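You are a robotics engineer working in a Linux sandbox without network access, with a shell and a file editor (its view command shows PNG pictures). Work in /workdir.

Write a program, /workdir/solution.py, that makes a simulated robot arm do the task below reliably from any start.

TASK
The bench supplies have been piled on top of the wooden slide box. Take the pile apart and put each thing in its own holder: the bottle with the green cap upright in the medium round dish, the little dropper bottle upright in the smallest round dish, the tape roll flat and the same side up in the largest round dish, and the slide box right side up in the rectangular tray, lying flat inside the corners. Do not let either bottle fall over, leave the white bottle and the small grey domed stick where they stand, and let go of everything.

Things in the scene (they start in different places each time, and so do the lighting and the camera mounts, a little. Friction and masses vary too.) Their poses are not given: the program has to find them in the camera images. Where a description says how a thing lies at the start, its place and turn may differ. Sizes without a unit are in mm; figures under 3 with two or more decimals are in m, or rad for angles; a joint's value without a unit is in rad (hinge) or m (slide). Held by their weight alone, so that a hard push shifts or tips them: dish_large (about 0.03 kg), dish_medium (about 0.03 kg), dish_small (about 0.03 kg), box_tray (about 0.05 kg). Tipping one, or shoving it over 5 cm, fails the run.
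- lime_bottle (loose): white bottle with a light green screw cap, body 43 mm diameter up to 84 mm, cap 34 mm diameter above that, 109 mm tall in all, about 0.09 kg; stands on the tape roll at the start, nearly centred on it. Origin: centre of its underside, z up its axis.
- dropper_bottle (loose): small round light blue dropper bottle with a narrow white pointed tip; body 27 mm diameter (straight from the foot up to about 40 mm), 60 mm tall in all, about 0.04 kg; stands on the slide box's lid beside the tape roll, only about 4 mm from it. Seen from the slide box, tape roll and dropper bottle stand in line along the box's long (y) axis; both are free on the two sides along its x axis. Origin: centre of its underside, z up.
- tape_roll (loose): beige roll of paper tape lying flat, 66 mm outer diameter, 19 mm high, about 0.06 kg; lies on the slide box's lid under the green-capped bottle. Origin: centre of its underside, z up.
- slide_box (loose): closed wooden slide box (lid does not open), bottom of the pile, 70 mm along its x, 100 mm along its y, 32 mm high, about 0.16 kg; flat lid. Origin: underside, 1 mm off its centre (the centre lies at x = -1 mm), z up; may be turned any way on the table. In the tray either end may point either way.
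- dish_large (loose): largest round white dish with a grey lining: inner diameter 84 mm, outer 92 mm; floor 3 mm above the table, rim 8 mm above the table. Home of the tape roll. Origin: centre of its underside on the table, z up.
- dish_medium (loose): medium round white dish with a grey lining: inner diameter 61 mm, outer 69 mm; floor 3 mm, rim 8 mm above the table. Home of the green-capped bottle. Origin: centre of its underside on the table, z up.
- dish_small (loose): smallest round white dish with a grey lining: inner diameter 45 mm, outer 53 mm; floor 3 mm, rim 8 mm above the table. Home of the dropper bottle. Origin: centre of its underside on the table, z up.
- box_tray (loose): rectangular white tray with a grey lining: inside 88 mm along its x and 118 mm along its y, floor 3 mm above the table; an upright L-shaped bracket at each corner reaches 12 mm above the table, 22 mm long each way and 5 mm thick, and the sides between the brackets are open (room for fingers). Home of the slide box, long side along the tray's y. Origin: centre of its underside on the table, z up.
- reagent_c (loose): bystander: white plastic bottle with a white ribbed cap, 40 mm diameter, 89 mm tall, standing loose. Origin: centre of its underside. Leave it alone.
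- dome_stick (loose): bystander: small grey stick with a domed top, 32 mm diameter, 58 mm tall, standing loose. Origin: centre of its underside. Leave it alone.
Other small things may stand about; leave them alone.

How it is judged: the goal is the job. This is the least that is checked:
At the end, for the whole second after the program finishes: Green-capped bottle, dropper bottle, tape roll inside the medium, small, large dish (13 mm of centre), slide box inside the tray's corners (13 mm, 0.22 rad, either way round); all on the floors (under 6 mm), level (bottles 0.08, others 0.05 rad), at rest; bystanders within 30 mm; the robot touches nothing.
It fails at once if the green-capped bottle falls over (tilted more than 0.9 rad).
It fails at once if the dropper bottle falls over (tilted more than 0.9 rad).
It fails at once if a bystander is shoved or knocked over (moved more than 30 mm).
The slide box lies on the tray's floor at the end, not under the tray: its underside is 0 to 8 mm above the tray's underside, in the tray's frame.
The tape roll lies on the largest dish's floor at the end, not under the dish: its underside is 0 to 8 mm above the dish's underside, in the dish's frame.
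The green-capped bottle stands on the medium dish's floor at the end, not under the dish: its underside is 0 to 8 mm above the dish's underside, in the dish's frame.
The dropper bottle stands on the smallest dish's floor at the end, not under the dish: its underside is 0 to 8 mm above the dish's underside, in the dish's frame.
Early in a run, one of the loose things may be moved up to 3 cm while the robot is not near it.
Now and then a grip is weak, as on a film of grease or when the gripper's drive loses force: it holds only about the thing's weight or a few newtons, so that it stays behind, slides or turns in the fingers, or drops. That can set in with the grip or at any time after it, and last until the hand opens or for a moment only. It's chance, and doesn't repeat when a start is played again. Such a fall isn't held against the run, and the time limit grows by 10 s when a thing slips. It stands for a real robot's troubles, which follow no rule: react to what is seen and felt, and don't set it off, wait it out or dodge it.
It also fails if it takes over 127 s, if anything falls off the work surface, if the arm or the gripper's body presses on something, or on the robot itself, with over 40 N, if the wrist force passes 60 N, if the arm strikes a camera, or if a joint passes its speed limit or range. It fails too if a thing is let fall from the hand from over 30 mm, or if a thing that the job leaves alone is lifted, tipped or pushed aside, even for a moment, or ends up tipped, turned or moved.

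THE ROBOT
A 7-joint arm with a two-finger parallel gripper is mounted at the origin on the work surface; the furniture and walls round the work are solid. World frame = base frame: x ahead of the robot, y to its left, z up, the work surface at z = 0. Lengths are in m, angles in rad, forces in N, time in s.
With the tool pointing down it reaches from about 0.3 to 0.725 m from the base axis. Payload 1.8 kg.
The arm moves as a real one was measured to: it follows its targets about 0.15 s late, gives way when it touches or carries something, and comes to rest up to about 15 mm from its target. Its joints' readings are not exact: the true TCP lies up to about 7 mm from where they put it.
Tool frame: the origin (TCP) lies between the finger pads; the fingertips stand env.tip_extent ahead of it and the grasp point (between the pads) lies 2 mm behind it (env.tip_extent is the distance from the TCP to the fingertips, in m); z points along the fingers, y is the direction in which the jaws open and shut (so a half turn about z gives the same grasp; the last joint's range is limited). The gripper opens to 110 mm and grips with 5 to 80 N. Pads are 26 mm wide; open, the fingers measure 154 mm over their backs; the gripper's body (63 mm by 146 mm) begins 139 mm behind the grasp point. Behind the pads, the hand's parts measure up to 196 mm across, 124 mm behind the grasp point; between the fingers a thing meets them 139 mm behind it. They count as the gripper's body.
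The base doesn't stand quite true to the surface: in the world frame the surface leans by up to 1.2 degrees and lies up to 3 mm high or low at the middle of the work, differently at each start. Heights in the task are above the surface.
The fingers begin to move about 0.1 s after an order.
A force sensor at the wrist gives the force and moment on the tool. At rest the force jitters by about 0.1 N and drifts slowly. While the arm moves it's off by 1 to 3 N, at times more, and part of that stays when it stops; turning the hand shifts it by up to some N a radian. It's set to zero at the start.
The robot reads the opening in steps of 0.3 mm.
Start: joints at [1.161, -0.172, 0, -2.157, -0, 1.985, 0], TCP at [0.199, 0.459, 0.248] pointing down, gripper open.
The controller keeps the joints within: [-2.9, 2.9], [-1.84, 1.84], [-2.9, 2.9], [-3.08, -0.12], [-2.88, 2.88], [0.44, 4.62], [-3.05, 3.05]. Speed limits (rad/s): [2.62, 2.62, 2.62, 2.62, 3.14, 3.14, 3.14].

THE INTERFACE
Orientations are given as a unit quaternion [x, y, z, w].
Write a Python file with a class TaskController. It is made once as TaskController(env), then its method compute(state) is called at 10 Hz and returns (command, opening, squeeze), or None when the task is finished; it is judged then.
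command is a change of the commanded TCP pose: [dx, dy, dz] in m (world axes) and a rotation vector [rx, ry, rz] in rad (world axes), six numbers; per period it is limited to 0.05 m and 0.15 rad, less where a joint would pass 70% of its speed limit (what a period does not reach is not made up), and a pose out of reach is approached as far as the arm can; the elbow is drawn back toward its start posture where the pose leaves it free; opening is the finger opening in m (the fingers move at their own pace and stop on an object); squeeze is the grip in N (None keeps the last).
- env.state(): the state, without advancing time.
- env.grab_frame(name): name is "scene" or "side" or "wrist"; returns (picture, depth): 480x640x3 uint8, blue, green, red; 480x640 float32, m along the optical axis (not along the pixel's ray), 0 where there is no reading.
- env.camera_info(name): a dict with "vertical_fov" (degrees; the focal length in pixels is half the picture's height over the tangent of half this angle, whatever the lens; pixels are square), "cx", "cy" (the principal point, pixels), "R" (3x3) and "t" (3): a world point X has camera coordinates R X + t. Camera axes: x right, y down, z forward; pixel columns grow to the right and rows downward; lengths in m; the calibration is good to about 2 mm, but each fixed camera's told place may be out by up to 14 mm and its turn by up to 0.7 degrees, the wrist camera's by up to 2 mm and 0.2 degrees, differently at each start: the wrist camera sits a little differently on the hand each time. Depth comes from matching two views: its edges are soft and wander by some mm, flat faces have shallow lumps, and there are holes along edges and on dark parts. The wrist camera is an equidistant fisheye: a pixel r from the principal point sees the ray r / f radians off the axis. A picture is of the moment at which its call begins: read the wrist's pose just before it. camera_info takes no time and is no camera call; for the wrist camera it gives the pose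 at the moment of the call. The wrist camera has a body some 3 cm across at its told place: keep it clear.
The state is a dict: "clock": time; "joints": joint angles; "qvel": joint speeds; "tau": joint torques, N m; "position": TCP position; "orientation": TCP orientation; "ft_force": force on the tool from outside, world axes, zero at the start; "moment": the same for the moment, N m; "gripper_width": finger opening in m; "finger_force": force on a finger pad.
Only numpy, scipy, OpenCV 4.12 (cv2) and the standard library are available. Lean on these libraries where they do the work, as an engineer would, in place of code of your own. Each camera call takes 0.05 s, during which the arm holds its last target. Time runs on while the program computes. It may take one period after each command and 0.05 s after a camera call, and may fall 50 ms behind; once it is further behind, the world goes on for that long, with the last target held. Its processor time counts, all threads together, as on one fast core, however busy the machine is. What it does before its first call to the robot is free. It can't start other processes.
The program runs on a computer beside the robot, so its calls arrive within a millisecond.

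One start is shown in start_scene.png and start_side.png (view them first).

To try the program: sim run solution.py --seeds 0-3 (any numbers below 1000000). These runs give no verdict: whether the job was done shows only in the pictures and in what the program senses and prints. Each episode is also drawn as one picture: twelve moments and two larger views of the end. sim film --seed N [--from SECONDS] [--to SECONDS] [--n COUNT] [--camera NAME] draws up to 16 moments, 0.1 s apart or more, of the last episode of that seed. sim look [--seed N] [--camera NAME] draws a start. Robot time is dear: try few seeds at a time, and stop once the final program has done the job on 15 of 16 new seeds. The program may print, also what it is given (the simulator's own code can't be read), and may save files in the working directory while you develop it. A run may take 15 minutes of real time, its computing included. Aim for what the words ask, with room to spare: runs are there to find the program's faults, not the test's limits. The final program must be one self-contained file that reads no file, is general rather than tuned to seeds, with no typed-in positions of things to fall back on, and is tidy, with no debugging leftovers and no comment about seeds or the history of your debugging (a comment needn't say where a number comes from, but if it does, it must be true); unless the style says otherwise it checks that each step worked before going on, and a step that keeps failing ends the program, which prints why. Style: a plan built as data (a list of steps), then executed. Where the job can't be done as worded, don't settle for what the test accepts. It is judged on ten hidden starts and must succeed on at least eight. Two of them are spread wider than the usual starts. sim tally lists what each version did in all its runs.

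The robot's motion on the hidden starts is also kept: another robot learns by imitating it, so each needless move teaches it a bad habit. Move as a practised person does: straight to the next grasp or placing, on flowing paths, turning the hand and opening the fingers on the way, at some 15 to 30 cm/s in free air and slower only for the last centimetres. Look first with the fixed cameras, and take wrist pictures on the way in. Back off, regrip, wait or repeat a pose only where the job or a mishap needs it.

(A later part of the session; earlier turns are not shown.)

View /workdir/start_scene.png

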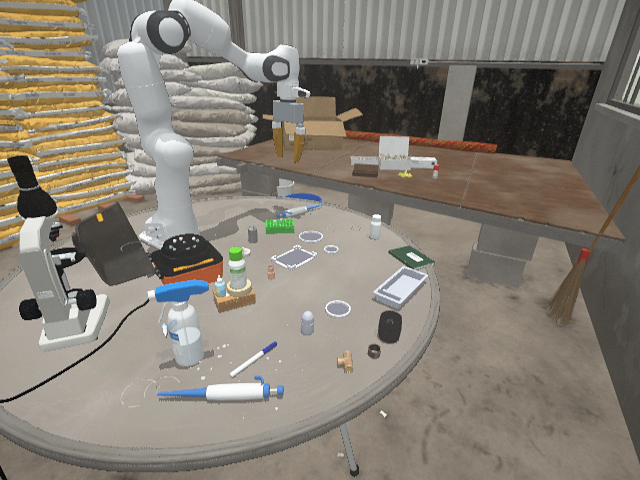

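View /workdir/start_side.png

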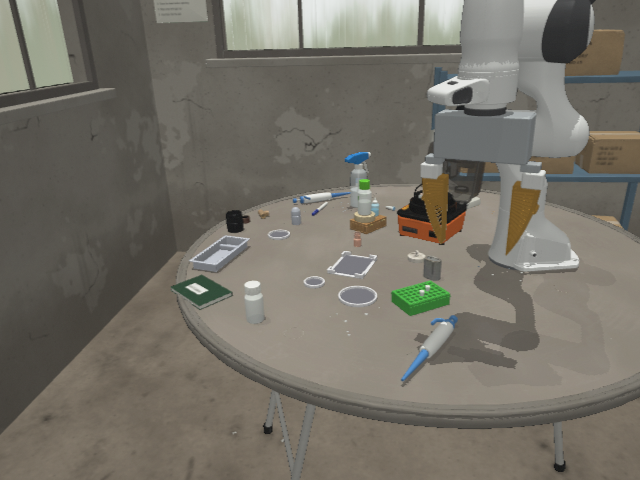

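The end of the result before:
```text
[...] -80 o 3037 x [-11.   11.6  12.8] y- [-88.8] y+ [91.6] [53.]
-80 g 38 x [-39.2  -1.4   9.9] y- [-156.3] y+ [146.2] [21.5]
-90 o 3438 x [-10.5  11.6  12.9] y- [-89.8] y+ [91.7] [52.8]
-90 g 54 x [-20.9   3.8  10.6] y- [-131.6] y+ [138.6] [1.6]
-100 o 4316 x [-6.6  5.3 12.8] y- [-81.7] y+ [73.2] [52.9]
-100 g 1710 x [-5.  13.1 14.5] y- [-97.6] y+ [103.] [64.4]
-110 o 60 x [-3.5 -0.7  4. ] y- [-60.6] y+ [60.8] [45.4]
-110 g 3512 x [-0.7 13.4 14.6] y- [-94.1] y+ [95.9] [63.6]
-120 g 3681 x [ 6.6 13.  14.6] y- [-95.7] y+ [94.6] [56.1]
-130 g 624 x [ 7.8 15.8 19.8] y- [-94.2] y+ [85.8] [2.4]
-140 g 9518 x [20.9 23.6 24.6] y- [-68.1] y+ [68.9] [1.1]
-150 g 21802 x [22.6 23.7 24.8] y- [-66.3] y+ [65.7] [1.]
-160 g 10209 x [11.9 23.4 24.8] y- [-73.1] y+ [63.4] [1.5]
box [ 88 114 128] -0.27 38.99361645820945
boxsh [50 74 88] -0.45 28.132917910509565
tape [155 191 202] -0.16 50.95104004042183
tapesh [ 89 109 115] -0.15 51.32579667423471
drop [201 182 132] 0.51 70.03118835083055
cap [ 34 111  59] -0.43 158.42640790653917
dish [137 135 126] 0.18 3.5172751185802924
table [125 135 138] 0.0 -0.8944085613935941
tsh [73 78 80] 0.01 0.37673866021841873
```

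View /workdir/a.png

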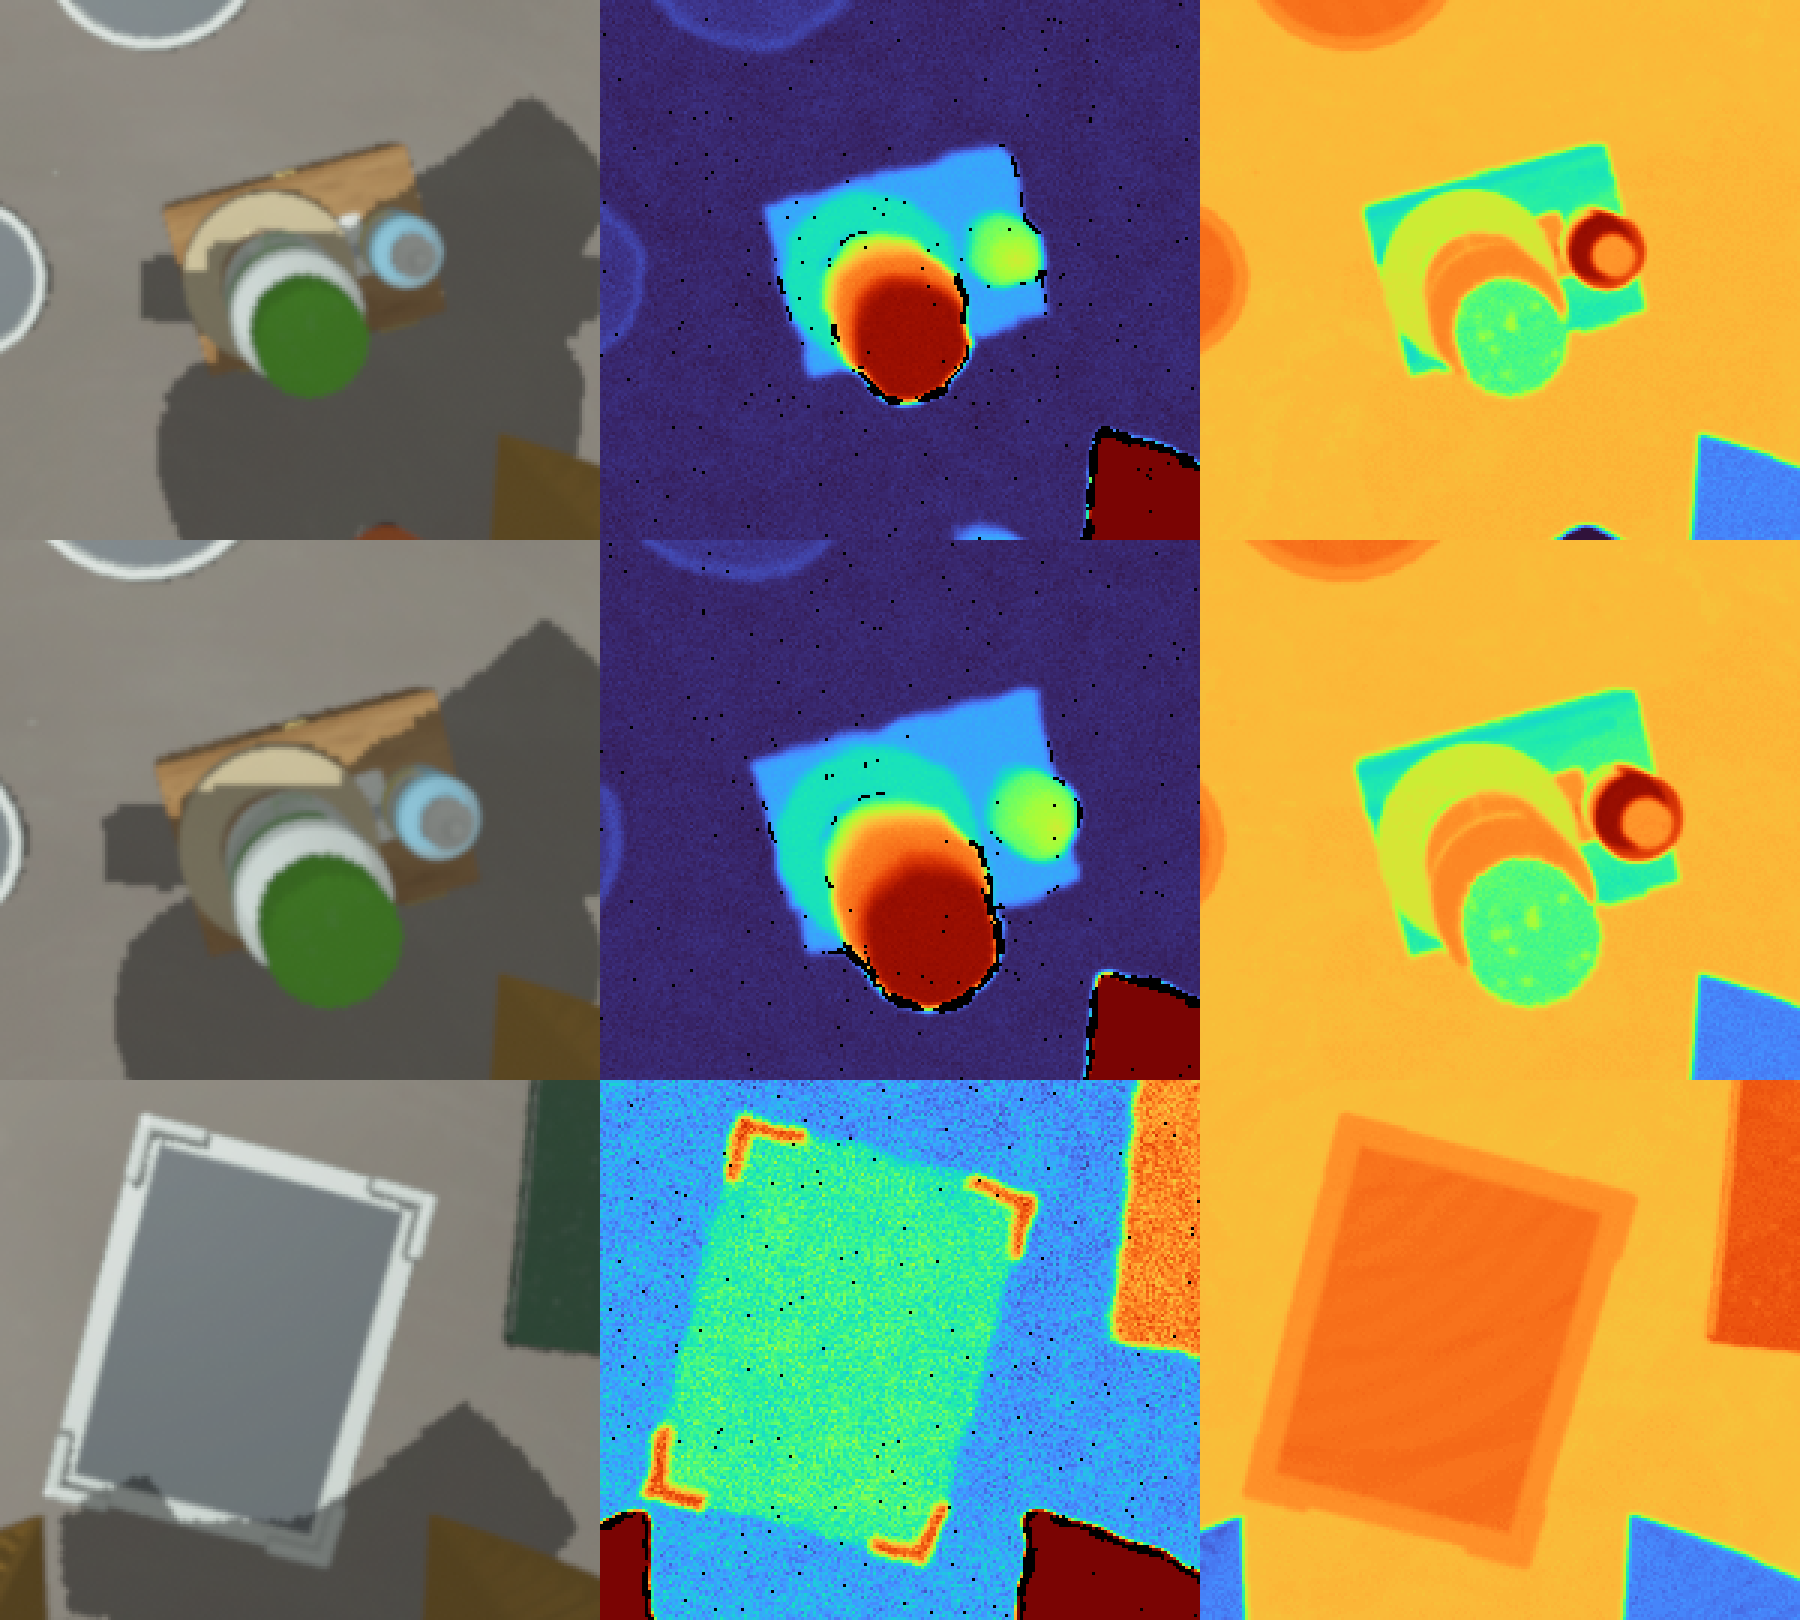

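```bash
cd /workdir; cat > solution.py <<'E'
"""Take the pile of bench supplies apart and put each thing in its own holder.

The fixed cameras give the rough layout; wrist pictures taken on the way in refine it.
Things are found by matching their known outlines against colour ratios, which shadows
do not change.  PLAN lists the steps; each step is a generator of robot commands that
checks its own result and raises Mishap when it did not work.
"""
from collections import Counter
from dataclasses import dataclass
from functools import lru_cache
from typing import Callable

import cv2
import numpy as np
from scipy.ndimage import gaussian_filter1d
from scipy.spatial import ConvexHull
from scipy.spatial.transform import Rotation

cv2.setNumThreads(1)

PERIOD = 0.1          # s between commands
LAG = 0.15            # s by which the arm follows its target
SERVO_GAIN = 0.4      # share of the tracking error made up each period
CRUISE = 0.27         # m/s in free air
CREEP = 0.025         # m/s just before a contact
LEAVE = 0.12          # m/s when rising from a grasp or a placing
ACCEL = 0.6           # m/s^2
TURN_RADIUS = 0.2     # m of path that one radian of hand turn counts for
HEADROOM = 0.03       # m kept above whatever the hand passes over
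SQUEEZE = 30.0        # N
TOUCH_FORCE = 2.5     # N that tell a thing has been set down
BUMP_FORCE = 14.0     # N that tell the hand has run into something
FLOOR = 0.003         # m, a holder's floor above the table
REACH = (0.27, 0.77)  # m from the base axis within which things are looked for
MAX_TRIES = 5         # per step
UP = np.array([0.0, 0.0, 1.0])


# ---------------------------------------------------------------- the things and the plan

@dataclass(frozen=True)
class Thing:
    """A thing's size, and the upright prism of one colour by which it is recognised."""
    name: str
    size: tuple             # footprint: (diameter,) or (short side, long side)
    height: float
    colour: Callable        # test on log(blue/red), log(green/red), both relative to the table
    mark: tuple = None      # the coloured prism's footprint, if not the whole size
    span: tuple = None      # its lowest and highest level, if not the whole height
    grip: float = None      # TCP height above the underside when gripped; None for holders

    @property
    def round(self):
        return len(self.size) == 1

    @property
    def levels(self):
        return self.span or (0.0, self.height)


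def is_lime(blue, green):
    return (green > 0.25) & (blue < -0.15)


def is_light_blue(blue, green):
    return (blue > 0.3) & (green > 0.17)


def is_beige(blue, green):
    return (blue > -0.3) & (blue < -0.08) & (green < 0.1)


def is_wood(blue, green):
    return (blue < -0.27) & (green < 0.0)


def is_white_or_grey(blue, green):
    return (blue > 0.055) & (blue < 0.4)


LIME = Thing("green-capped bottle", (0.043,), 0.109, is_lime, (0.034,), (0.086, 0.109), grip=0.060)
DROPPER = Thing("dropper bottle", (0.027,), 0.060, is_light_blue, span=(0.0, 0.042), grip=0.029)
TAPE = Thing("tape roll", (0.066,), 0.019, is_beige, grip=0.023)
BOX = Thing("slide box", (0.070, 0.100), 0.032, is_wood, grip=0.026)
SMALL_DISH = Thing("small dish", (0.053,), 0.008, is_white_or_grey)
MEDIUM_DISH = Thing("medium dish", (0.069,), 0.008, is_white_or_grey)
LARGE_DISH = Thing("large dish", (0.092,), 0.008, is_white_or_grey)
TRAY = Thing("tray", (0.098, 0.128), 0.012, is_white_or_grey, span=(0.0, 0.006))

ITEMS = (LIME, DROPPER, TAPE, BOX)
HOLDERS = (TRAY, LARGE_DISH, MEDIUM_DISH, SMALL_DISH)


@dataclass(frozen=True)
class Step:
    action: str
    item: Thing = None
    holder: Thing = None

    def __str__(self):
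        return " ".join([self.action] + [f"[{t.name}]" for t in (self.item, self.holder) if t])


PLAN = [
    Step("survey"),
    Step("pick", LIME), Step("place", LIME, MEDIUM_DISH),
    Step("pick", DROPPER), Step("place", DROPPER, SMALL_DISH),
    Step("pick", TAPE), Step("place", TAPE, LARGE_DISH),
    Step("pick", BOX), Step("place", BOX, TRAY),
    Step("withdraw"),
]


class Mishap(Exception):
    """A step did not work."""


# ---------------------------------------------------------------- geometry

@dataclass
class Fix:
    """Where a thing was seen."""
    pos: np.ndarray         # centre of its underside
    yaw: float = 0.0        # direction of its long side
    level: float = 0.0      # height of its underside above the table
    score: float = 0.0
    time: float = -np.inf   # when the wrist camera saw it there


def wrap(angle, period=2 * np.pi):
    return (angle + period / 2) % period - period / 2


def turned(xy, yaw):
    c, s = np.cos(yaw), np.sin(yaw)
    return xy @ np.array([[c, s], [-s, c]])


def outline(size, yaw):
    if len(size) == 1:
        a = np.linspace(0, 2 * np.pi, 32, endpoint=False)
        return np.c_[np.cos(a), np.sin(a)] * size[0] / 2
    return turned(np.array([[1, 1], [-1, 1], [-1, -1], [1, -1]]) * size[::-1] / 2, yaw)


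def rectangle_gap(xy, half_x, half_y):
    """Signed distance of points from a rectangle centred on the origin."""
    dx, dy = np.abs(xy[..., 0]) - half_x, np.abs(xy[..., 1]) - half_y
    return np.hypot(np.maximum(dx, 0), np.maximum(dy, 0)) + np.minimum(np.maximum(dx, dy), 0)


def footprint_gap(xy, thing, yaw):
    """Signed distance of points, given relative to a thing's centre, from its footprint."""
    if thing.round:
        return np.linalg.norm(xy, axis=-1) - thing.size[0] / 2
    return rectangle_gap(turned(xy, -yaw), thing.size[1] / 2, thing.size[0] / 2)


def hand_rotation(yaw, normal):
    """The hand pointing along -normal, with its camera side (tool x) towards yaw."""
    return Rotation.from_rotvec(np.cross(UP, normal)) * Rotation.from_euler("xz", [np.pi, yaw])


def hand_yaw(rotation):
    x = rotation.as_matrix()[:, 0]
    return np.arctan2(x[1], x[0])


def grow(mask, pixels):
    return cv2.dilate(mask.view(np.uint8), np.ones((2 * pixels + 1,) * 2, np.uint8)).view(bool)


# ---------------------------------------------------------------- seeing

LOG = np.log(np.arange(256, dtype=np.float32) + 2)


@lru_cache(maxsize=None)
def pixel_rays(focal, cx, cy, fisheye):
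    """Each pixel's ray, scaled to unit depth."""
    u, v = np.meshgrid((np.arange(640) - cx) / focal, (np.arange(480) - cy) / focal)
    angle = np.maximum(np.hypot(u, v), 1e-9)
    scale = np.tan(angle) / angle if fisheye else 1.0
    return np.dstack([u * scale, v * scale, np.ones_like(u)]).astype(np.float32)


class View:
    """One picture, with each pixel's place, height above the table and colour ratios."""

    def __init__(self, picture, depth, camera, state, wrist):
        self.wrist, self.time, self.depth = wrist, state["clock"], depth
        self.tcp, self.rotation = state["position"], Rotation.from_quat(state["orientation"])
        self.R, self.t = np.asarray(camera["R"]), np.asarray(camera["t"])
        self.eye = -self.R.T @ self.t
        self.focal = 240 / np.tan(np.radians(camera["vertical_fov"]) / 2)
        self.centre = np.array([camera["cx"], camera["cy"]])
        self.tolerance = 0.007 if wrist else 0.014

        self.depth = depth = np.where(depth > 0, depth, cv2.medianBlur(depth, 3))
        local = pixel_rays(self.focal, *self.centre, wrist) * depth[..., None]
        self.points = cv2.transform(local, np.c_[self.R.T, self.eye])
        self.valid = depth > 0
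        self.plane = self._fit_table()
        self.height = cv2.transform(self.points, np.array([[*-self.plane[:2], 1, -self.plane[2]]]))

        b, g, r = (cv2.LUT(channel, LOG) for channel in cv2.split(picture))
        self.blue, self.green = b - r, g - r
        table = (self.valid & (np.abs(self.height) < 0.004))[::6, ::6]
        self.blue -= np.median(self.blue[::6, ::6][table])
        self.green -= np.median(self.green[::6, ::6][table])
        self.hand = self._hand_mask(state["gripper_width"])

    def _fit_table(self):
        """The table as z = a x + b y + c."""
        p = self.points[::6, ::6][self.valid[::6, ::6]].astype(float)
        middle, radius = (self.tcp[:2], 0.3) if self.wrist else ((np.mean(REACH), 0.0), 0.4)
        p = p[(np.abs(p[:, 2]) < 0.06) & (np.linalg.norm(p[:, :2] - middle, axis=1) < radius)]
        if len(p) < 100:
            raise Mishap("the table is not in view")
        a = np.c_[p[:, :2], np.ones(len(p))]
        plane = np.array([0.0, 0.0, np.median(p[:, 2])])
        for band in (0.02, 0.01, 0.005, 0.003, 0.002 if self.wrist else 0.003):
            near = np.abs(a @ plane - p[:, 2]) < band
            plane = np.linalg.lstsq(a[near], p[near, 2], rcond=None)[0]
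        return plane

    def _hand_mask(self, opening):
        to_tool = self.rotation.as_matrix().T
        x, y, z = cv2.split(cv2.transform(self.points, np.c_[to_tool, -to_tool @ self.tcp]))
        x, y = np.abs(x), np.abs(y)
        if not self.wrist:
            return grow(self.valid & (x < 0.06) & (y < 0.13) & (z < 0.05), 2)
        fingers = (x < 0.016) & (y > opening / 2 + 0.001) & (y < opening / 2 + 0.012 - 0.3 * z) & (z < 0.018)
        body = (x < 0.04) & (y < 0.11) & (z < -0.095)
        return grow((self.valid & (fingers | body)) | ((self.blue < -0.85) & (self.green < 0)), 3)

    @property
    def normal(self):
        n = np.array([-self.plane[0], -self.plane[1], 1.0])
        return n / np.linalg.norm(n)

    def at_level(self, xy, level):
        """The points at a height above the table."""
        return np.concatenate([xy, (xy @ self.plane[:2] + self.plane[2] + level)[..., None]], axis=-1)

    def project(self, points):
        """Pixels and depths of world points."""
        p = points @ self.R.T + self.t
        depth = np.maximum(p[..., 2], 1e-6)
        uv = p[..., :2] / depth[..., None]
        if self.wrist:
            r = np.maximum(np.linalg.norm(uv, axis=-1, keepdims=True), 1e-9)
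            uv = uv * np.arctan(r) / r
        return uv * self.focal + self.centre, depth

    def shows(self, point):
        (u, v), _ = self.project(point)
        return 0 < u < 640 and 0 < v < 480

    def spot(self, item, near, radius):
        """Rough centre and underside level of the largest patch of an item's colour, or None."""
        mask = item.colour(self.blue, self.green) & self.valid & ~self.hand & (self.height > 0.01)
        mask = cv2.erode(mask.view(np.uint8), np.ones((3, 3), np.uint8))
        rows, cols = np.nonzero(mask)
        p = self.points[rows, cols]
        inside = (np.linalg.norm(p[:, :2] - near, axis=1) < radius) & (p[:, 2] < 0.35)
        mask[rows[~inside], cols[~inside]] = 0
        labels = cv2.connectedComponents(mask)[1][rows[inside], cols[inside]]
        if len(labels) < 12:
            return None
        patch = labels == np.bincount(labels).argmax()
        heights = self.height[rows[inside], cols[inside]][patch]
        return np.median(p[inside][patch, :2], axis=0), np.percentile(heights, 80) - item.levels[1]

    def _evidence(self, thing, level):
        """Per pixel: +1 for the thing's colour, -1 for anything else, 0 where the view is blocked."""
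        low, high = level + np.array(thing.levels)
        coloured = thing.colour(self.blue, self.green) & ~(self.valid & (self.height < low - self.tolerance))
        evidence = np.where(coloured, np.float32(1), np.float32(-1))
        in_front = self.valid & (self.height > high + self.tolerance + 0.004)
        evidence[grow(in_front, 3 if self.wrist else 1) | self.hand] = 0
        return evidence

    def _template(self, thing, xy, level, yaw, cell):
        """The silhouette on the plane of the prism's top: a band of +1 inside and -1 outside."""
        low, high = level + np.array(thing.levels)
        top = outline(thing.mark or thing.size, yaw)
        eye_height = self.eye[2] - self.at_level(xy, 0.0)[2]
        foot = top + (self.eye[:2] - xy - top) * (high - low) / (eye_height - low)
        corners = np.vstack([top, foot]) / cell
        band = int(round((0.004 if thing.grip else 0.007) / cell)) or 1
        half = int(np.abs(corners).max()) + band + 2
        shape = np.zeros((2 * half + 1,) * 2, np.uint8)
        hull = cv2.convexHull(np.round((corners + half) * 16).astype(np.int32))
        cv2.fillConvexPoly(shape, hull, 1, shift=4)
        disc = cv2.getStructuringElement(cv2.MORPH_ELLIPSE, (2 * band + 1,) * 2)
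        inner, outer = shape - cv2.erode(shape, disc), cv2.dilate(shape, disc) - shape
        return (inner / inner.sum() - outer / outer.sum()).astype(np.float32) / 2

    def _scan(self, thing, evidence, xy, level, yaws, radius, cell):
        """Best (score, share of the outline in view, centre, yaw) within a radius of xy."""
        templates = [self._template(thing, xy, level, yaw, cell) for yaw in yaws]
        shift, half = int(radius / cell), max(len(t) for t in templates) // 2
        axis = np.arange(-shift - half, shift + half + 1) * cell
        grid = np.dstack(np.meshgrid(axis, axis)) + xy
        pixels, _ = self.project(self.at_level(grid, level + thing.levels[1]))
        flat = cv2.remap(evidence, pixels.astype(np.float32), None, cv2.INTER_LINEAR)
        centres = grid[half:-half, half:-half]
        distance = np.linalg.norm(centres, axis=-1)
        allowed = ((distance > REACH[0]) & (distance < REACH[1] + 0.03)).view(np.uint8)
        best = (-1.0, 0.0, xy, yaws[0])
        for yaw, template in zip(yaws, templates):
            template = np.pad(template, half - len(template) // 2)
            scores = cv2.matchTemplate(flat, template, cv2.TM_CCORR)
            _, score, _, (i, j) = cv2.minMaxLoc(scores, allowed)
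            if score > max(best[0], 0):
                seen = np.abs(np.sign(flat[j:j + 2 * half + 1, i:i + 2 * half + 1]) * template).sum()
                best = (score, seen, centres[j, i], yaw)
        return best

    def match(self, thing, xy, level, radius):
        """Find a thing's outline within a radius of xy; None unless enough of it fits."""
        evidence = self._evidence(thing, level)
        yaws = [0.0] if thing.round else np.radians(np.arange(0, 180, 6))
        cell = 0.0025 if radius > 0.1 else 0.002
        _, _, xy, yaw = self._scan(thing, evidence, xy, level, yaws, radius, cell)
        yaws = [0.0] if thing.round else yaw + np.radians(np.arange(-4, 5))
        score, seen, xy, yaw = self._scan(thing, evidence, xy, level, yaws, 0.005, 0.001)
        if seen < 0.3 or score < (0.7 if self.wrist else 0.5) * seen:
            return None
        pos = self.at_level(xy, level + thing.levels[1]) - self.normal * thing.levels[1]
        return Fix(pos, yaw, level, score, self.time if self.wrist else -np.inf)

    def find(self, thing, xy, radius):
        """A holder on the table, or an upright item at whatever height it is, near xy."""
        if thing.grip is None:
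            return self.match(thing, xy, 0.0, radius)
        rough = self.spot(thing, xy, radius + thing.size[-1] / 2)
        return rough and self.match(thing, rough[0].astype(float), rough[1], thing.size[-1] / 2 + 0.005)


class Obstacles:
    """Points of everything that stands up from the table, kept current by the wrist pictures."""

    def __init__(self):
        self.points = np.zeros((0, 3))

    def update(self, view):
        depth = np.where(view.valid, view.depth, np.float32(0))
        kernel = np.ones((3, 3), np.uint8)
        nearest, farthest = cv2.erode(depth, kernel), cv2.dilate(depth, kernel)
        if view.wrist and len(self.points):
            pixels, distance = view.project(self.points)
            u, v = np.round(np.clip(pixels, -1, 1000)).astype(int).T
            inside = (u >= 0) & (u < 640) & (v >= 0) & (v < 480)
            seen_through = np.zeros(len(u), bool)
            seen_through[inside] = nearest[v[inside], u[inside]] > distance[inside] + 0.008
            self.points = self.points[~seen_through]
        smooth = (nearest > 0) & (farthest - nearest < (0.012 if view.wrist else 0.025))
        solid = smooth & ~view.hand & (view.height > 2 * view.tolerance)
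        stride = 2 if view.wrist else 1
        p = view.points[::stride, ::stride][solid[::stride, ::stride]].astype(float)
        if not view.wrist:
            p[:, 2] = view.height[solid]
        distance = np.linalg.norm(p[:, :2], axis=1)
        self.add(p[(distance > 0.2) & (distance < REACH[1] + 0.15) & (p[:, 0] > 0) & (p[:, 2] < 0.3)])

    def add(self, points):
        points = np.vstack([points, self.points])
        cells = np.floor(points / (0.004, 0.004, 0.008)).astype(np.int64) @ (1, 1 << 12, 1 << 24)
        self.points = points[np.unique(cells, return_index=True)[1]]

    def add_thing(self, thing, fix):
        rim = outline(thing.size, fix.yaw)
        if not thing.round:
            rim = np.vstack([np.linspace(a, b, 15) for a, b in zip(rim, np.roll(rim, 1, axis=0))])
        self.add(np.vstack([np.c_[rim, np.full(len(rim), h)] + fix.pos
                            for h in np.arange(thing.height, 0.01, -0.01)]))

    def without(self, thing, fix, margin=0.004):
        p = self.points - fix.pos
        own = (footprint_gap(p[:, :2], thing, fix.yaw) < margin) & (p[:, 2] > 0.004)
        return self.points[~own]


# ---------------------------------------------------------------- paths

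def hand_gap(points, tcp, yaw, inner, opening):
    """Least distance between points and the hand coming straight down on tcp.

    The jaws sweep everything between the widths inner and opening."""
    p = points - tcp
    p = p[(p[:, 2] > -0.019) & (np.linalg.norm(p[:, :2], axis=1) < 0.17)]
    xy, z = turned(p[:, :2], -yaw), p[:, 2]
    back = opening / 2 + np.interp(z, [-0.017, 0.01, 0.07, 0.1], [0.016, 0.022, 0.036, 0.044])
    fingers = rectangle_gap(np.c_[xy[:, 0], np.abs(xy[:, 1]) - (back + inner / 2) / 2],
                            0.013, (back - inner / 2) / 2)
    body = rectangle_gap(xy[z > 0.11], 0.032, 0.098)
    wrist = np.linalg.norm(xy[z > 0.17], axis=1) - 0.095
    return np.concatenate([fingers, body, wrist, [1.0]]).min()


def passing_height(points, xy, yaw, opening, load, hang):
    """Lowest TCP height at which the hand, and its load, pass safely over the points."""
    p = turned(points[:, :2] - xy, -yaw)
    z, side = points[:, 2], 0.025
    needed = [z[rectangle_gap(p, 0.013, opening / 2 + 0.03) < side] + 0.017,
              z[rectangle_gap(p, 0.05, 0.1) < side] - 0.08]
    if load:
        needed.append(z[footprint_gap(p, load, 0.0) < side] + hang)
    return np.concatenate(needed + [[0.0]]).max() + HEADROOM


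def taut_path(start, goal, heights):
    """Poses (x, y, z, yaw): straight up, the shortest way over the heights, straight down."""
    share = np.linspace(0, 1, len(heights))
    hull = ConvexHull(np.r_[np.c_[share, heights], [[0, -1], [1, -1]]])
    knots = np.sort(hull.vertices[hull.vertices < len(heights)])
    over = start + share[knots, None] * (goal - start)
    over[:, 2] = heights[knots]
    return np.vstack([start, over, goal])


class Trajectory:
    """A polyline of poses with its corners rounded, timed within the speed limits."""

    def __init__(self, corners, start_speed, end_speed, top_speed=CRUISE):
        metric = np.array([1, 1, 1, TURN_RADIUS])
        along = np.r_[0, np.cumsum(np.linalg.norm(np.diff(corners, axis=0) * metric, axis=1) + 1e-7)]
        samples = np.linspace(0, along[-1], max(int(along[-1] / 0.002), 8))
        poses = np.column_stack([np.interp(samples, along, c) for c in corners.T])
        padded = np.pad(poses, ((50, 50), (0, 0)), "reflect", reflect_type="odd")
        self.poses = gaussian_filter1d(padded, 10, axis=0)[50:-50]

        moves = np.diff(self.poses, axis=0) * metric
        lengths = np.linalg.norm(moves, axis=1) + 1e-9
        bend = np.linalg.norm(np.gradient(moves / lengths[:, None], axis=0), axis=1) / lengths
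        left = np.cumsum(lengths[::-1])[::-1] - lengths / 2
        speed = np.minimum(top_speed, np.sqrt(1.5 * ACCEL / (bend + 1e-6)))
        speed = np.minimum(speed, end_speed + 3.0 * left)
        speed[0] = min(speed[0], np.sqrt(start_speed ** 2 + ACCEL * lengths[0] / 2))
        for i in range(1, len(speed)):
            speed[i] = min(speed[i], np.sqrt(speed[i - 1] ** 2 + 2 * ACCEL * lengths[i]))
        for i in range(len(speed) - 2, -1, -1):
            speed[i] = min(speed[i], np.sqrt(speed[i + 1] ** 2 + 2 * ACCEL * lengths[i]))
        self.times = np.r_[0, np.cumsum(lengths / speed)]
        self.duration = max(round(self.times[-1] / PERIOD), 1) * PERIOD
        self.times *= self.duration / self.times[-1]
        self.left = np.r_[np.cumsum(lengths[::-1])[::-1], 0]

    def pose(self, time):
        return np.array([np.interp(time, self.times, c) for c in self.poses.T])

    def remaining(self, time):
        return np.interp(time, self.times, self.left)


# ---------------------------------------------------------------- the arm

class Arm:
    """Keeps the measured pose on a reference pose (x, y, z, yaw), square to the table."""

    def __init__(self, state):
        self.state = state
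        self.rotation = Rotation.from_quat(state["orientation"])
        self.ref = np.r_[state["position"], hand_yaw(self.rotation)]
        self.normal, self.table_normal = UP, UP
        self.history = [(state["clock"], self.ref)]
        self.speed = 0.0
        self.opening = state["gripper_width"]
        self.squeeze = SQUEEZE

    @property
    def position(self):
        return self.state["position"]

    @property
    def width(self):
        return self.state["gripper_width"]

    @property
    def force(self):
        return self.state["ft_force"]

    def command(self, ref, now, gain=(1.0, 1.0, 1.0)):
        """The command that moves the reference on to ref and makes up some of the error."""
        times, refs = zip(*self.history)
        due = np.array([np.interp(self.state["clock"] - LAG, times, c) for c in np.array(refs).T])
        trust = SERVO_GAIN / (1 + (self.speed / 0.2) ** 2)
        shift = ref[:3] - self.ref[:3] + trust * np.asarray(gain) * np.clip(due[:3] - self.position, -0.01, 0.01)
        twist = hand_rotation(due[3], self.normal) * Rotation.from_quat(self.state["orientation"]).inv()

        self.normal = self.normal + 0.3 * (self.table_normal - self.normal)
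        rotation = hand_rotation(ref[3], self.normal)
        turn = (rotation * self.rotation.inv()).as_rotvec()
        turn += trust * max(gain) * np.clip(twist.as_rotvec(), -0.03, 0.03)

        self.speed = np.linalg.norm(ref[:3] - self.ref[:3]) / PERIOD
        self.history = self.history[-8:] + [(now, self.ref), (now + PERIOD - 1e-3, ref)]
        self.ref, self.rotation = ref, rotation
        return np.r_[shift, turn], self.opening, self.squeeze


# ---------------------------------------------------------------- the task

@dataclass
class Hold:
    """An item in the hand."""
    item: Thing
    offset: np.ndarray      # its underside's centre in the tool frame
    twist: float            # its yaw less the hand's
    width: float


class TaskController:
    def __init__(self, env):
        self.env = env
        self.arm = Arm(env.state())
        self.obstacles = Obstacles()
        self.seen = {}
        self.stowed = set()
        self.hold = None
        self.program = self.execute(PLAN)

    def compute(self, state):
        self.arm.state = state
        return next(self.program, None)

    def execute(self, plan):
        """Run the steps in order; after a mishap go back to the step that mends it."""
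        tries, index = Counter(), 0
        while index < len(plan):
            step = plan[index]
            try:
                yield from getattr(self, step.action)(step)
                index += 1
            except Mishap as mishap:
                tries[step] += 1
                print(f"{self.now:.1f} s, {step}: {mishap}")
                if tries[step] >= MAX_TRIES:
                    print(f"Giving up: {step} failed {MAX_TRIES} times.")
                    return
                if step.action == "place" and not self.hold:
                    index = plan.index(Step("pick", step.item))
        print("Everything is in its holder.")

    @property
    def now(self):
        return self.env.state()["clock"]

    # ------------------------------------------------------------ looking

    def view(self, name):
        camera, state = self.env.camera_info(name), self.env.state()
        return View(*self.env.grab_frame(name), camera, state, name == "wrist")

    def look(self, things):
        """Take a wrist picture; update the obstacles, the load and the things given."""
        view = self.view("wrist")
        self.arm.table_normal = view.normal
        self.obstacles.update(view)
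        if self.hold:
            self.watch_load(view)
        for thing in things:
            last = self.seen[thing]
            if view.shows(last.pos + UP * thing.height):
                radius = 0.045 if thing.grip is None else 0.08
                self.seen[thing] = view.find(thing, last.pos[:2], radius) or last
        return view

    def watch_load(self, view):
        hold = self.hold
        expected = Fix(view.tcp + view.rotation.apply(hold.offset), hand_yaw(view.rotation) + hold.twist)
        self.obstacles.points = self.obstacles.without(hold.item, expected, 0.012)
        fix = view.find(hold.item, expected.pos[:2], 0.015)
        if fix:
            hold.offset = view.rotation.inv().apply(fix.pos - view.tcp)
            hold.twist = 0.0 if hold.item.round else wrap(fix.yaw - hand_yaw(view.rotation), np.pi)

    # ------------------------------------------------------------ moving

    def tick(self, ref=None, gain=(1.0, 1.0, 1.0)):
        yield self.arm.command(self.arm.ref if ref is None else ref, self.now, gain)

    def check_load(self):
        if self.hold and self.arm.width < self.hold.item.size[0] - 0.015:
            self.hold = None
            raise Mishap("it slipped out of the fingers")

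    def straight(self, rise, end_speed):
        """Move along the table's normal."""
        goal = self.arm.ref + np.r_[self.arm.normal * rise, 0]
        path = Trajectory(np.array([self.arm.ref, goal]), self.arm.speed, end_speed, max(end_speed, 0.18))
        for time in np.arange(PERIOD, path.duration + 1e-6, PERIOD):
            yield from self.tick(path.pose(time))
            self.check_load()

    def route(self, goal, drop, opening):
        """A trajectory over the obstacles that ends with at least drop of straight descent."""
        start = self.arm.ref
        load, hang = (self.hold.item, self.hold.offset[2]) if self.hold else (None, 0.0)
        points = self.obstacles.points
        span = np.linalg.norm(goal[:2] - start[:2])
        points = points[np.linalg.norm(points[:, :2] - (start[:2] + goal[:2]) / 2, axis=1) < span / 2 + 0.15]
        poses = np.linspace(start, goal, 8 + int(span / 0.02))
        heights = np.array([passing_height(points, p[:2], p[3], opening, load, hang) for p in poses])
        if span < 0.015 and abs(goal[3] - start[3]) < 0.15:
            heights[:] = goal[2] + drop
        heights[0] = max(heights[0], start[2] + (0.02 if self.arm.speed > 0.05 else 0.0))
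        heights[-1] = max(heights[-1], goal[2] + drop)
        return Trajectory(taut_path(start, goal, heights), self.arm.speed, CREEP)

    def approach(self, target, aim, gate, opening, others):
        """Travel to the pose aim(), looking at the target on the way and following the updates.

        The hand does not come lower than gate above the goal until the target has been seen."""
        arm, began = self.arm, self.now
        planned = aim(None)
        path = self.route(planned, gate + 0.035, max(opening, arm.opening))
        goal, correction = planned, np.zeros(4)
        time, since_look, waited, rest_force = 0.0, 0, 0, arm.force
        while time < path.duration - 1e-6:
            left = path.remaining(time)
            since_look += 1
            if since_look >= 3 and gate - 0.01 < left and (left < 0.32 or self.hold):
                self.look([target] + others)
                goal, since_look = aim(goal[3]), 0
            error = goal - planned - correction
            correction = correction + np.clip(0.6 * error, -1, 1) .clip(-np.array([.015, .015, .015, .06]), [.015, .015, .015, .06])
            ready = self.seen[target].time > began and np.linalg.norm(error * (1, 1, 0, 0.05)) < 0.006
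            if ready or path.remaining(time + PERIOD) > gate or left < gate - 0.01:
                time += PERIOD
            else:
                waited += 1
                if waited > 12:
                    raise Mishap(f"the {target.name} is not where it was expected")
            if not self.hold and time > 0.5:
                arm.opening = opening
            yield from self.tick(path.pose(time) + correction)
            self.check_load()
            if np.linalg.norm(arm.force - rest_force) > BUMP_FORCE:
                yield from self.straight(0.03, CREEP)
                raise Mishap("the hand ran into something")
            rest_force = 0.8 * rest_force + 0.2 * arm.force
        return goal

    def choose_yaw(self, yaws, tcp, gap, current):
        """The hand's yaw that best trades room for the fingers against turning."""
        bearing = np.arctan2(tcp[1], tcp[0])

        def cost(yaw, reference):
            cramped = max(0.0, 0.022 - gap(yaw)) / 0.004
            return cramped + abs(yaw - reference) + max(0.0, abs(yaw - bearing) - 1.2)

        reference = self.arm.ref[3] if current is None else current
        yaws = [y for y in bearing + wrap(np.asarray(yaws) - bearing) if abs(y - bearing) < 2.4]
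        return min(yaws, key=lambda yaw: cost(yaw, reference))

    # ------------------------------------------------------------ the steps

    def survey(self, step):
        """Find the holders and the pile with the fixed cameras."""
        views = [self.view("scene"), self.view("side")]
        middle = np.array([np.mean(REACH), 0.0])
        for holder in HOLDERS:
            fixes = [f for f in (view.find(holder, middle, REACH[1] * 0.7) for view in views) if f]
            if not fixes:
                yield from self.tick()
                raise Mishap(f"the {holder.name} is not in sight")
            self.seen[holder] = max(fixes, key=lambda fix: fix.score)
        caps = [s for s in (view.spot(LIME, middle, REACH[1] * 0.7) for view in views) if s]
        if not caps:
            raise Mishap(f"the {LIME.name} is not in sight")
        xy = np.mean([cap[0] for cap in caps], axis=0)
        for item, level in ((BOX, 0.0), (TAPE, BOX.height), (DROPPER, BOX.height),
                            (LIME, BOX.height + TAPE.height)):
            self.seen[item] = Fix(np.r_[xy, level], level=level)
        for view in views:
            self.obstacles.update(view)

    def pick(self, step):
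        item, arm = step.item, self.arm
        opening = item.size[0] + 0.024

        def aim(current):
            fix = self.seen[item]
            tcp = fix.pos + arm.table_normal * item.grip
            points = self.obstacles.without(item, fix, 0.004 if np.isfinite(fix.time) else 0.02)
            points = points[np.linalg.norm(points[:, :2] - tcp[:2], axis=1) < 0.17]
            if item.round:
                yaws = (arm.ref[3] if current is None else current) + np.radians(np.arange(0, 360, 10))
            else:
                yaws = fix.yaw + np.array([0, np.pi])
            gap = lambda yaw: hand_gap(points, tcp, yaw, item.size[0] + 0.008, opening)
            return np.r_[tcp, self.choose_yaw(yaws, tcp, gap, current)]

        holder = next(s.holder for s in PLAN if s.item is item and s.holder)
        following = [t for t in ITEMS if t is not item and t not in self.stowed][:1]
        gate = item.height - item.grip + self.env.tip_extent + 0.01
        goal = yield from self.approach(item, aim, gate, opening, [holder] + following)
        for _ in range(6):
            if np.linalg.norm(goal[:3] - arm.position) < 0.003:
                break
            yield from self.tick(goal)

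        arm.opening = item.size[0] + 0.004
        yield from self.tick(goal)
        arm.opening = 0.0
        for _ in range(8):
            width = arm.width
            yield from self.tick(goal, gain=(0, 0, 0))
            if abs(width - arm.width) < 0.001 and arm.state["finger_force"] > 0.5:
                break
        if abs(arm.width - item.size[0]) > 0.006:
            arm.opening = opening
            raise Mishap(f"the fingers closed to {arm.width * 1000:.0f} mm")

        fix, rotation = self.seen[item], Rotation.from_quat(arm.state["orientation"])
        offset = rotation.inv().apply(fix.pos - arm.position) * (1, 0, 1)
        self.hold = Hold(item, offset, 0.0, arm.width)
        self.obstacles.points = self.obstacles.without(item, fix, 0.008)
        yield from self.straight(0.028, LEAVE)
        self.look([])
        if self.hold.offset[2] - offset[2] > 0.006:
            yield from self.straight(-0.028, CREEP)
            self.hold, arm.opening = None, opening
            for _ in range(3):
                yield from self.tick()
            raise Mishap("it stayed behind")

    def place(self, step):
        item, holder, arm = step.item, step.holder, self.arm
        opening = item.size[0] + 0.016
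        hover = 0.007

        def aim(current):
            fix = self.seen[holder]
            rest = fix.pos + arm.table_normal * FLOOR
            points = self.obstacles.points
            points = points[np.linalg.norm(points[:, :2] - rest[:2], axis=1) < 0.17]
            if item.round:
                yaws = (arm.ref[3] if current is None else current) + np.radians(np.arange(0, 360, 10))
            else:
                yaws = fix.yaw - self.hold.twist + np.array([0, np.pi])
            tcp = rest + UP * self.hold.offset[2]
            yaw = self.choose_yaw(yaws, tcp, lambda y: hand_gap(points, tcp, y, item.size[0], opening), current)
            tcp = rest - hand_rotation(yaw, arm.table_normal).apply(self.hold.offset)
            return np.r_[tcp + arm.table_normal * hover, yaw]

        following = [t for t in ITEMS if t is not item and t not in self.stowed][:1]
        goal = yield from self.approach(holder, aim, 0.025, opening, following)
        for _ in range(6):
            if np.linalg.norm(goal[:2] - arm.position[:2]) < 0.003:
                break
            yield from self.tick(goal)
        yield from self.set_down(goal[2] - hover)

        self.hold, arm.opening = None, opening
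        for _ in range(6):
            yield from self.tick(gain=(0, 0, 0))
            if arm.width > opening - 0.005:
                break
        home = self.seen[holder]
        self.seen[item] = Fix(home.pos + UP * FLOOR, home.yaw, FLOOR)
        yield from self.straight(0.025, LEAVE)
        self.look([item, holder])
        fix, home = self.seen[item], self.seen[holder]
        self.obstacles.add_thing(item, fix)
        if not np.isfinite(fix.time):
            raise Mishap("it cannot be seen in its holder")
        off = np.linalg.norm(fix.pos[:2] - home.pos[:2])
        if off > 0.009 or abs(fix.level - FLOOR) > 0.004:
            raise Mishap(f"it is {off * 1000:.0f} mm off centre and {fix.level * 1000:.0f} mm above the table")
        self.stowed.add(item)

    def set_down(self, expected):
        """Creep down until the load is felt to rest; expected is the TCP height when it does."""
        arm, forces = self.arm, [self.arm.force[2]]
        while arm.ref[2] > expected - 0.012 and arm.position[2] > expected - 0.004:
            yield from self.tick(arm.ref - np.r_[arm.normal * CREEP * PERIOD, 0], gain=(1, 1, 0))
            if arm.force[2] - np.median(forces) > TOUCH_FORCE:
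                break
            forces.append(arm.force[2])
        yield from self.tick(np.r_[arm.ref[:2], arm.position[2] - 0.001, arm.ref[3]], gain=(0, 0, 0))

    def withdraw(self, step):
        yield from self.straight(0.06, CREEP)
E
cat > off.py <<'E'
import pickle,numpy as np,time,sys,glob
import solution as S
np.set_printoptions(precision=1,suppress=True,linewidth=200)
for f in sorted(glob.glob('d/s*.pkl')):
    d=pickle.load(open(f,'rb'));t=time.time()
    V=[S.View(d[n][0],d[n][1],d[n][2],d['state'],False) for n in ('scene','side')]
    mid=np.array([.52,0]);print(f)
    for h in S.HOLDERS:
        print('  ',h.name,[(x.pos[:2]*1e3,round(x.yaw,2),round(x.score,2)) if x else None for x in (v.find(h,mid,.54) for v in V)].__repr__().replace('np.float64','').replace('array',''))
    print('  ',[(s[0]*1e3,round(float(s[1]),3)) for s in (v.spot(S.LIME,mid,.54) for v in V) if s],round(time.time()-t,2))
E
python3 off.py
```

```text
d/s0.pkl
   tray [(([643.4, 307.1]), (0.72), 0.53), (([639.9, 310.1]), (0.72), 0.41)]
   large dish [(([562.4, -53.3]), 0.0, 0.75), (([563.4, -52.4]), 0.0, 0.75)]
   medium dish [(([422.4,  27.2]), 0.0, 0.6), (([422.4,  27.6]), 0.0, 0.76)]
   small dish [(([461.4, 347.2]), 0.0, 0.66), (([457.4, 349.1]), 0.0, 0.82)]
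   [(array([ 434.9, -115.5], dtype=float32), 0.048), (array([424.7, -92.6], dtype=float32), 0.041)] 0.42
d/s1.pkl
   tray [(([564.9, 285.5]), (1.43), 0.53), (([556.4, 287.5]), (1.45), 0.46)]
   large dish [(([474.9, 458.1]), 0.0, 0.59), (([467.4, 457.5]), 0.0, 0.7)]
   medium dish [(([553.9, 150.6]), 0.0, 0.49), (([546.4, 151. ]), 0.0, 0.78)]
   small dish [(([ 433.9, -174.4]), 0.0, 0.77), (([ 424.9, -176. ]), 0.0, 0.57)]
   [(array([570.5,   0.8], dtype=float32), 0.049), (array([552.8,  21.4], dtype=float32), 0.047)] 0.4
d/s10.pkl
   tray [(([ 397.4, -215.4]), (2.69), 0.64), None]
   large dish [(([429.9,  29.1]), 0.0, 0.71), (([427.4,  31.1]), 0.0, 0.71)]
   medium dish [(([564.9, -25.9]), 0.0, 0.76), (([563.9, -23.4]), 0.0, 0.68)]
   small dish [(([420.4, 426.6]), 0.0, 0.58), (([415.9, 425.6]), 0.0, 0.73)]
   [(array([635.2, 168.4], dtype=float32), 0.046), (array([625.5, 197.5], dtype=float32), 0.048)] 0.38
d/s11.pkl
   tray [(([ 647. , -130.5]), (2.34), 0.66), None]
   large dish [(([591. , 121.4]), 0.0, 0.74), (([622.6, 136. ]), 0.0, 0.74)]
   medium dish [(([473. , -16.6]), 0.0, 0.77), (([505.1,  -1.5]), 0.0, 0.71)]
   small dish [(([ 411. , -236.1]), 0.0, 0.8), (([ 445.1, -222. ]), 0.0, 0.6)]
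   [(array([425.7, 432.1], dtype=float32), 0.042), (array([449.5, 465.2], dtype=float32), 0.051)] 0.4
d/s2.pkl
   tray [(([ 422.5, -160.3]), (1.92), 0.64), (([ 442.6, -153.4]), (1.92), 0.58)]
   large dish [(([525. , 275.7]), 0.0, 0.7), (([545.6, 282.2]), 0.0, 0.41)]
   medium dish [(([ 610. , -118.3]), 0.0, 0.8), (([ 629.6, -111.8]), 0.0, 0.73)]
   small dish [(([557.5, 124.7]), 0.0, 0.74), None]
   [(array([545.8, 422.2], dtype=float32), 0.05)] 0.4
d/s3.pkl
   tray [(([ 683.1, -106. ]), (2.76), 0.59), None]
   large dish [(([417.7,  82.5]), 0.0, 0.7), (([416.7,  92. ]), 0.0, 0.71)]
   medium dish [(([ 447.7, -427.5]), 0.0, 0.42), (([509.2, 380. ]), 0.0, 0.64)]
   small dish [(([ 496.7, -266. ]), 0.0, 0.78), (([ 493.7, -261. ]), 0.0, 0.63)]
   [(array([587.7, 171.1], dtype=float32), 0.048), (array([579.7, 204.2], dtype=float32), 0.045)] 0.39
d/s4.pkl
   tray [(([593.4, 310. ]), (1.24), 0.54), (([607.4, 311.5]), (1.24), 0.52)]
   large dish [(([673.3, 171. ]), 0.0, 0.74), (([687.4, 172. ]), 0.0, 0.74)]
   medium dish [(([571.3, -75. ]), 0.0, 0.78), (([587.4, -73.5]), 0.0, 0.74)]
   small dish [(([565.8, 101. ]), 0.0, 0.74), (([581.4, 102. ]), 0.0, 0.74)]
   [(array([ 461. , -117.1], dtype=float32), 0.049), (array([464.5, -98.2], dtype=float32), 0.046)] 0.39
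d/s5.pkl
   tray [(([668. , -69.4]), (2.46), 0.64), (([671. , -63.3]), (2.46), 0.52)]
   large dish [(([ 411. , -146.9]), 0.0, 0.79), (([ 415. , -142.3]), 0.0, 0.73)]
   medium dish [(([586. , 222.1]), 0.0, 0.74), (([589.5, 227.2]), 0.0, 0.78)]
   small dish [(([457.5, 446.6]), 0.0, 0.68), (([460.5, 451.7]), 0.0, 0.83)]
   [(array([535.4,  63.7], dtype=float32), 0.048), (array([530.8,  90.2], dtype=float32), 0.045)] 0.38
d/s6.pkl
   tray [(([514.9, 142.5]), (2.32), 0.63), (([265. , 250.5]), (0.58), 0.39)]
   large dish [(([ 387.4, -225.9]), 0.0, 0.8), (([ 383. , -217.5]), 0.0, 0.71)]
   medium dish [(([642.4, 198.1]), 0.0, 0.74), (([642.5, 204. ]), 0.0, 0.69)]
   small dish [(([530.9, -93.4]), 0.0, 0.79), (([527.5, -87.5]), 0.0, 0.76)]
   [(array([539.5, 308.1], dtype=float32), 0.047), (array([534.1, 335. ], dtype=float32), 0.049)] 0.4
d/s7.pkl
   tray [(([ 417.5, -193.9]), (1.69), 0.62), (([ 429.1, -188.4]), (1.73), 0.64)]
   large dish [(([408. , 395.7]), 0.0, 0.62), (([411.6, 399.1]), 0.0, 0.83)]
   medium dish [(([448. ,  -2.3]), 0.0, 0.77), (([458.6,   1.6]), 0.0, 0.75)]
   small dish [(([ 581. , -140.8]), 0.0, 0.78), (([ 592.6, -134.9]), 0.0, 0.73)]
   [(array([666. ,  71.3], dtype=float32), 0.048), (array([667.3, 101.8], dtype=float32), 0.049)] 0.41
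d/s8.pkl
   tray [(([502.5,  23.9]), (1.38), 0.54), (([483. ,  13.4]), (1.38), 0.52)]
   large dish [(([ 392.5, -256.1]), 0.0, 0.79), None]
   medium dish [(([374. , 380.4]), 0.0, 0.6), (([357.9, 364.9]), 0.0, 0.63)]
   small dish [(([ 606. , -102.1]), 0.0, 0.75), (([ 585.9, -107.6]), 0.0, 0.62)]
   [(array([673.4, 150.3], dtype=float32), 0.047), (array([650.1, 169.3], dtype=float32), 0.047)] 0.4
d/s9.pkl
   tray [(([616.9, -10.5]), (2.3), 0.66), (([633.4,  -5. ]), (2.3), 0.51)]
   large dish [(([390.4, 421.5]), 0.0, 0.66), (([403.9, 420. ]), 0.0, 0.74)]
   medium dish [(([574.4, 261. ]), 0.0, 0.71), (([589.9, 262.5]), 0.0, 0.74)]
   small dish [(([489.9, 134.5]), 0.0, 0.75), (([508.4, 136. ]), 0.0, 0.76)]
   [(array([ 478. , -252.9], dtype=float32), 0.051), (array([ 489.9, -236.6], dtype=float32), 0.037)] 0.39
```

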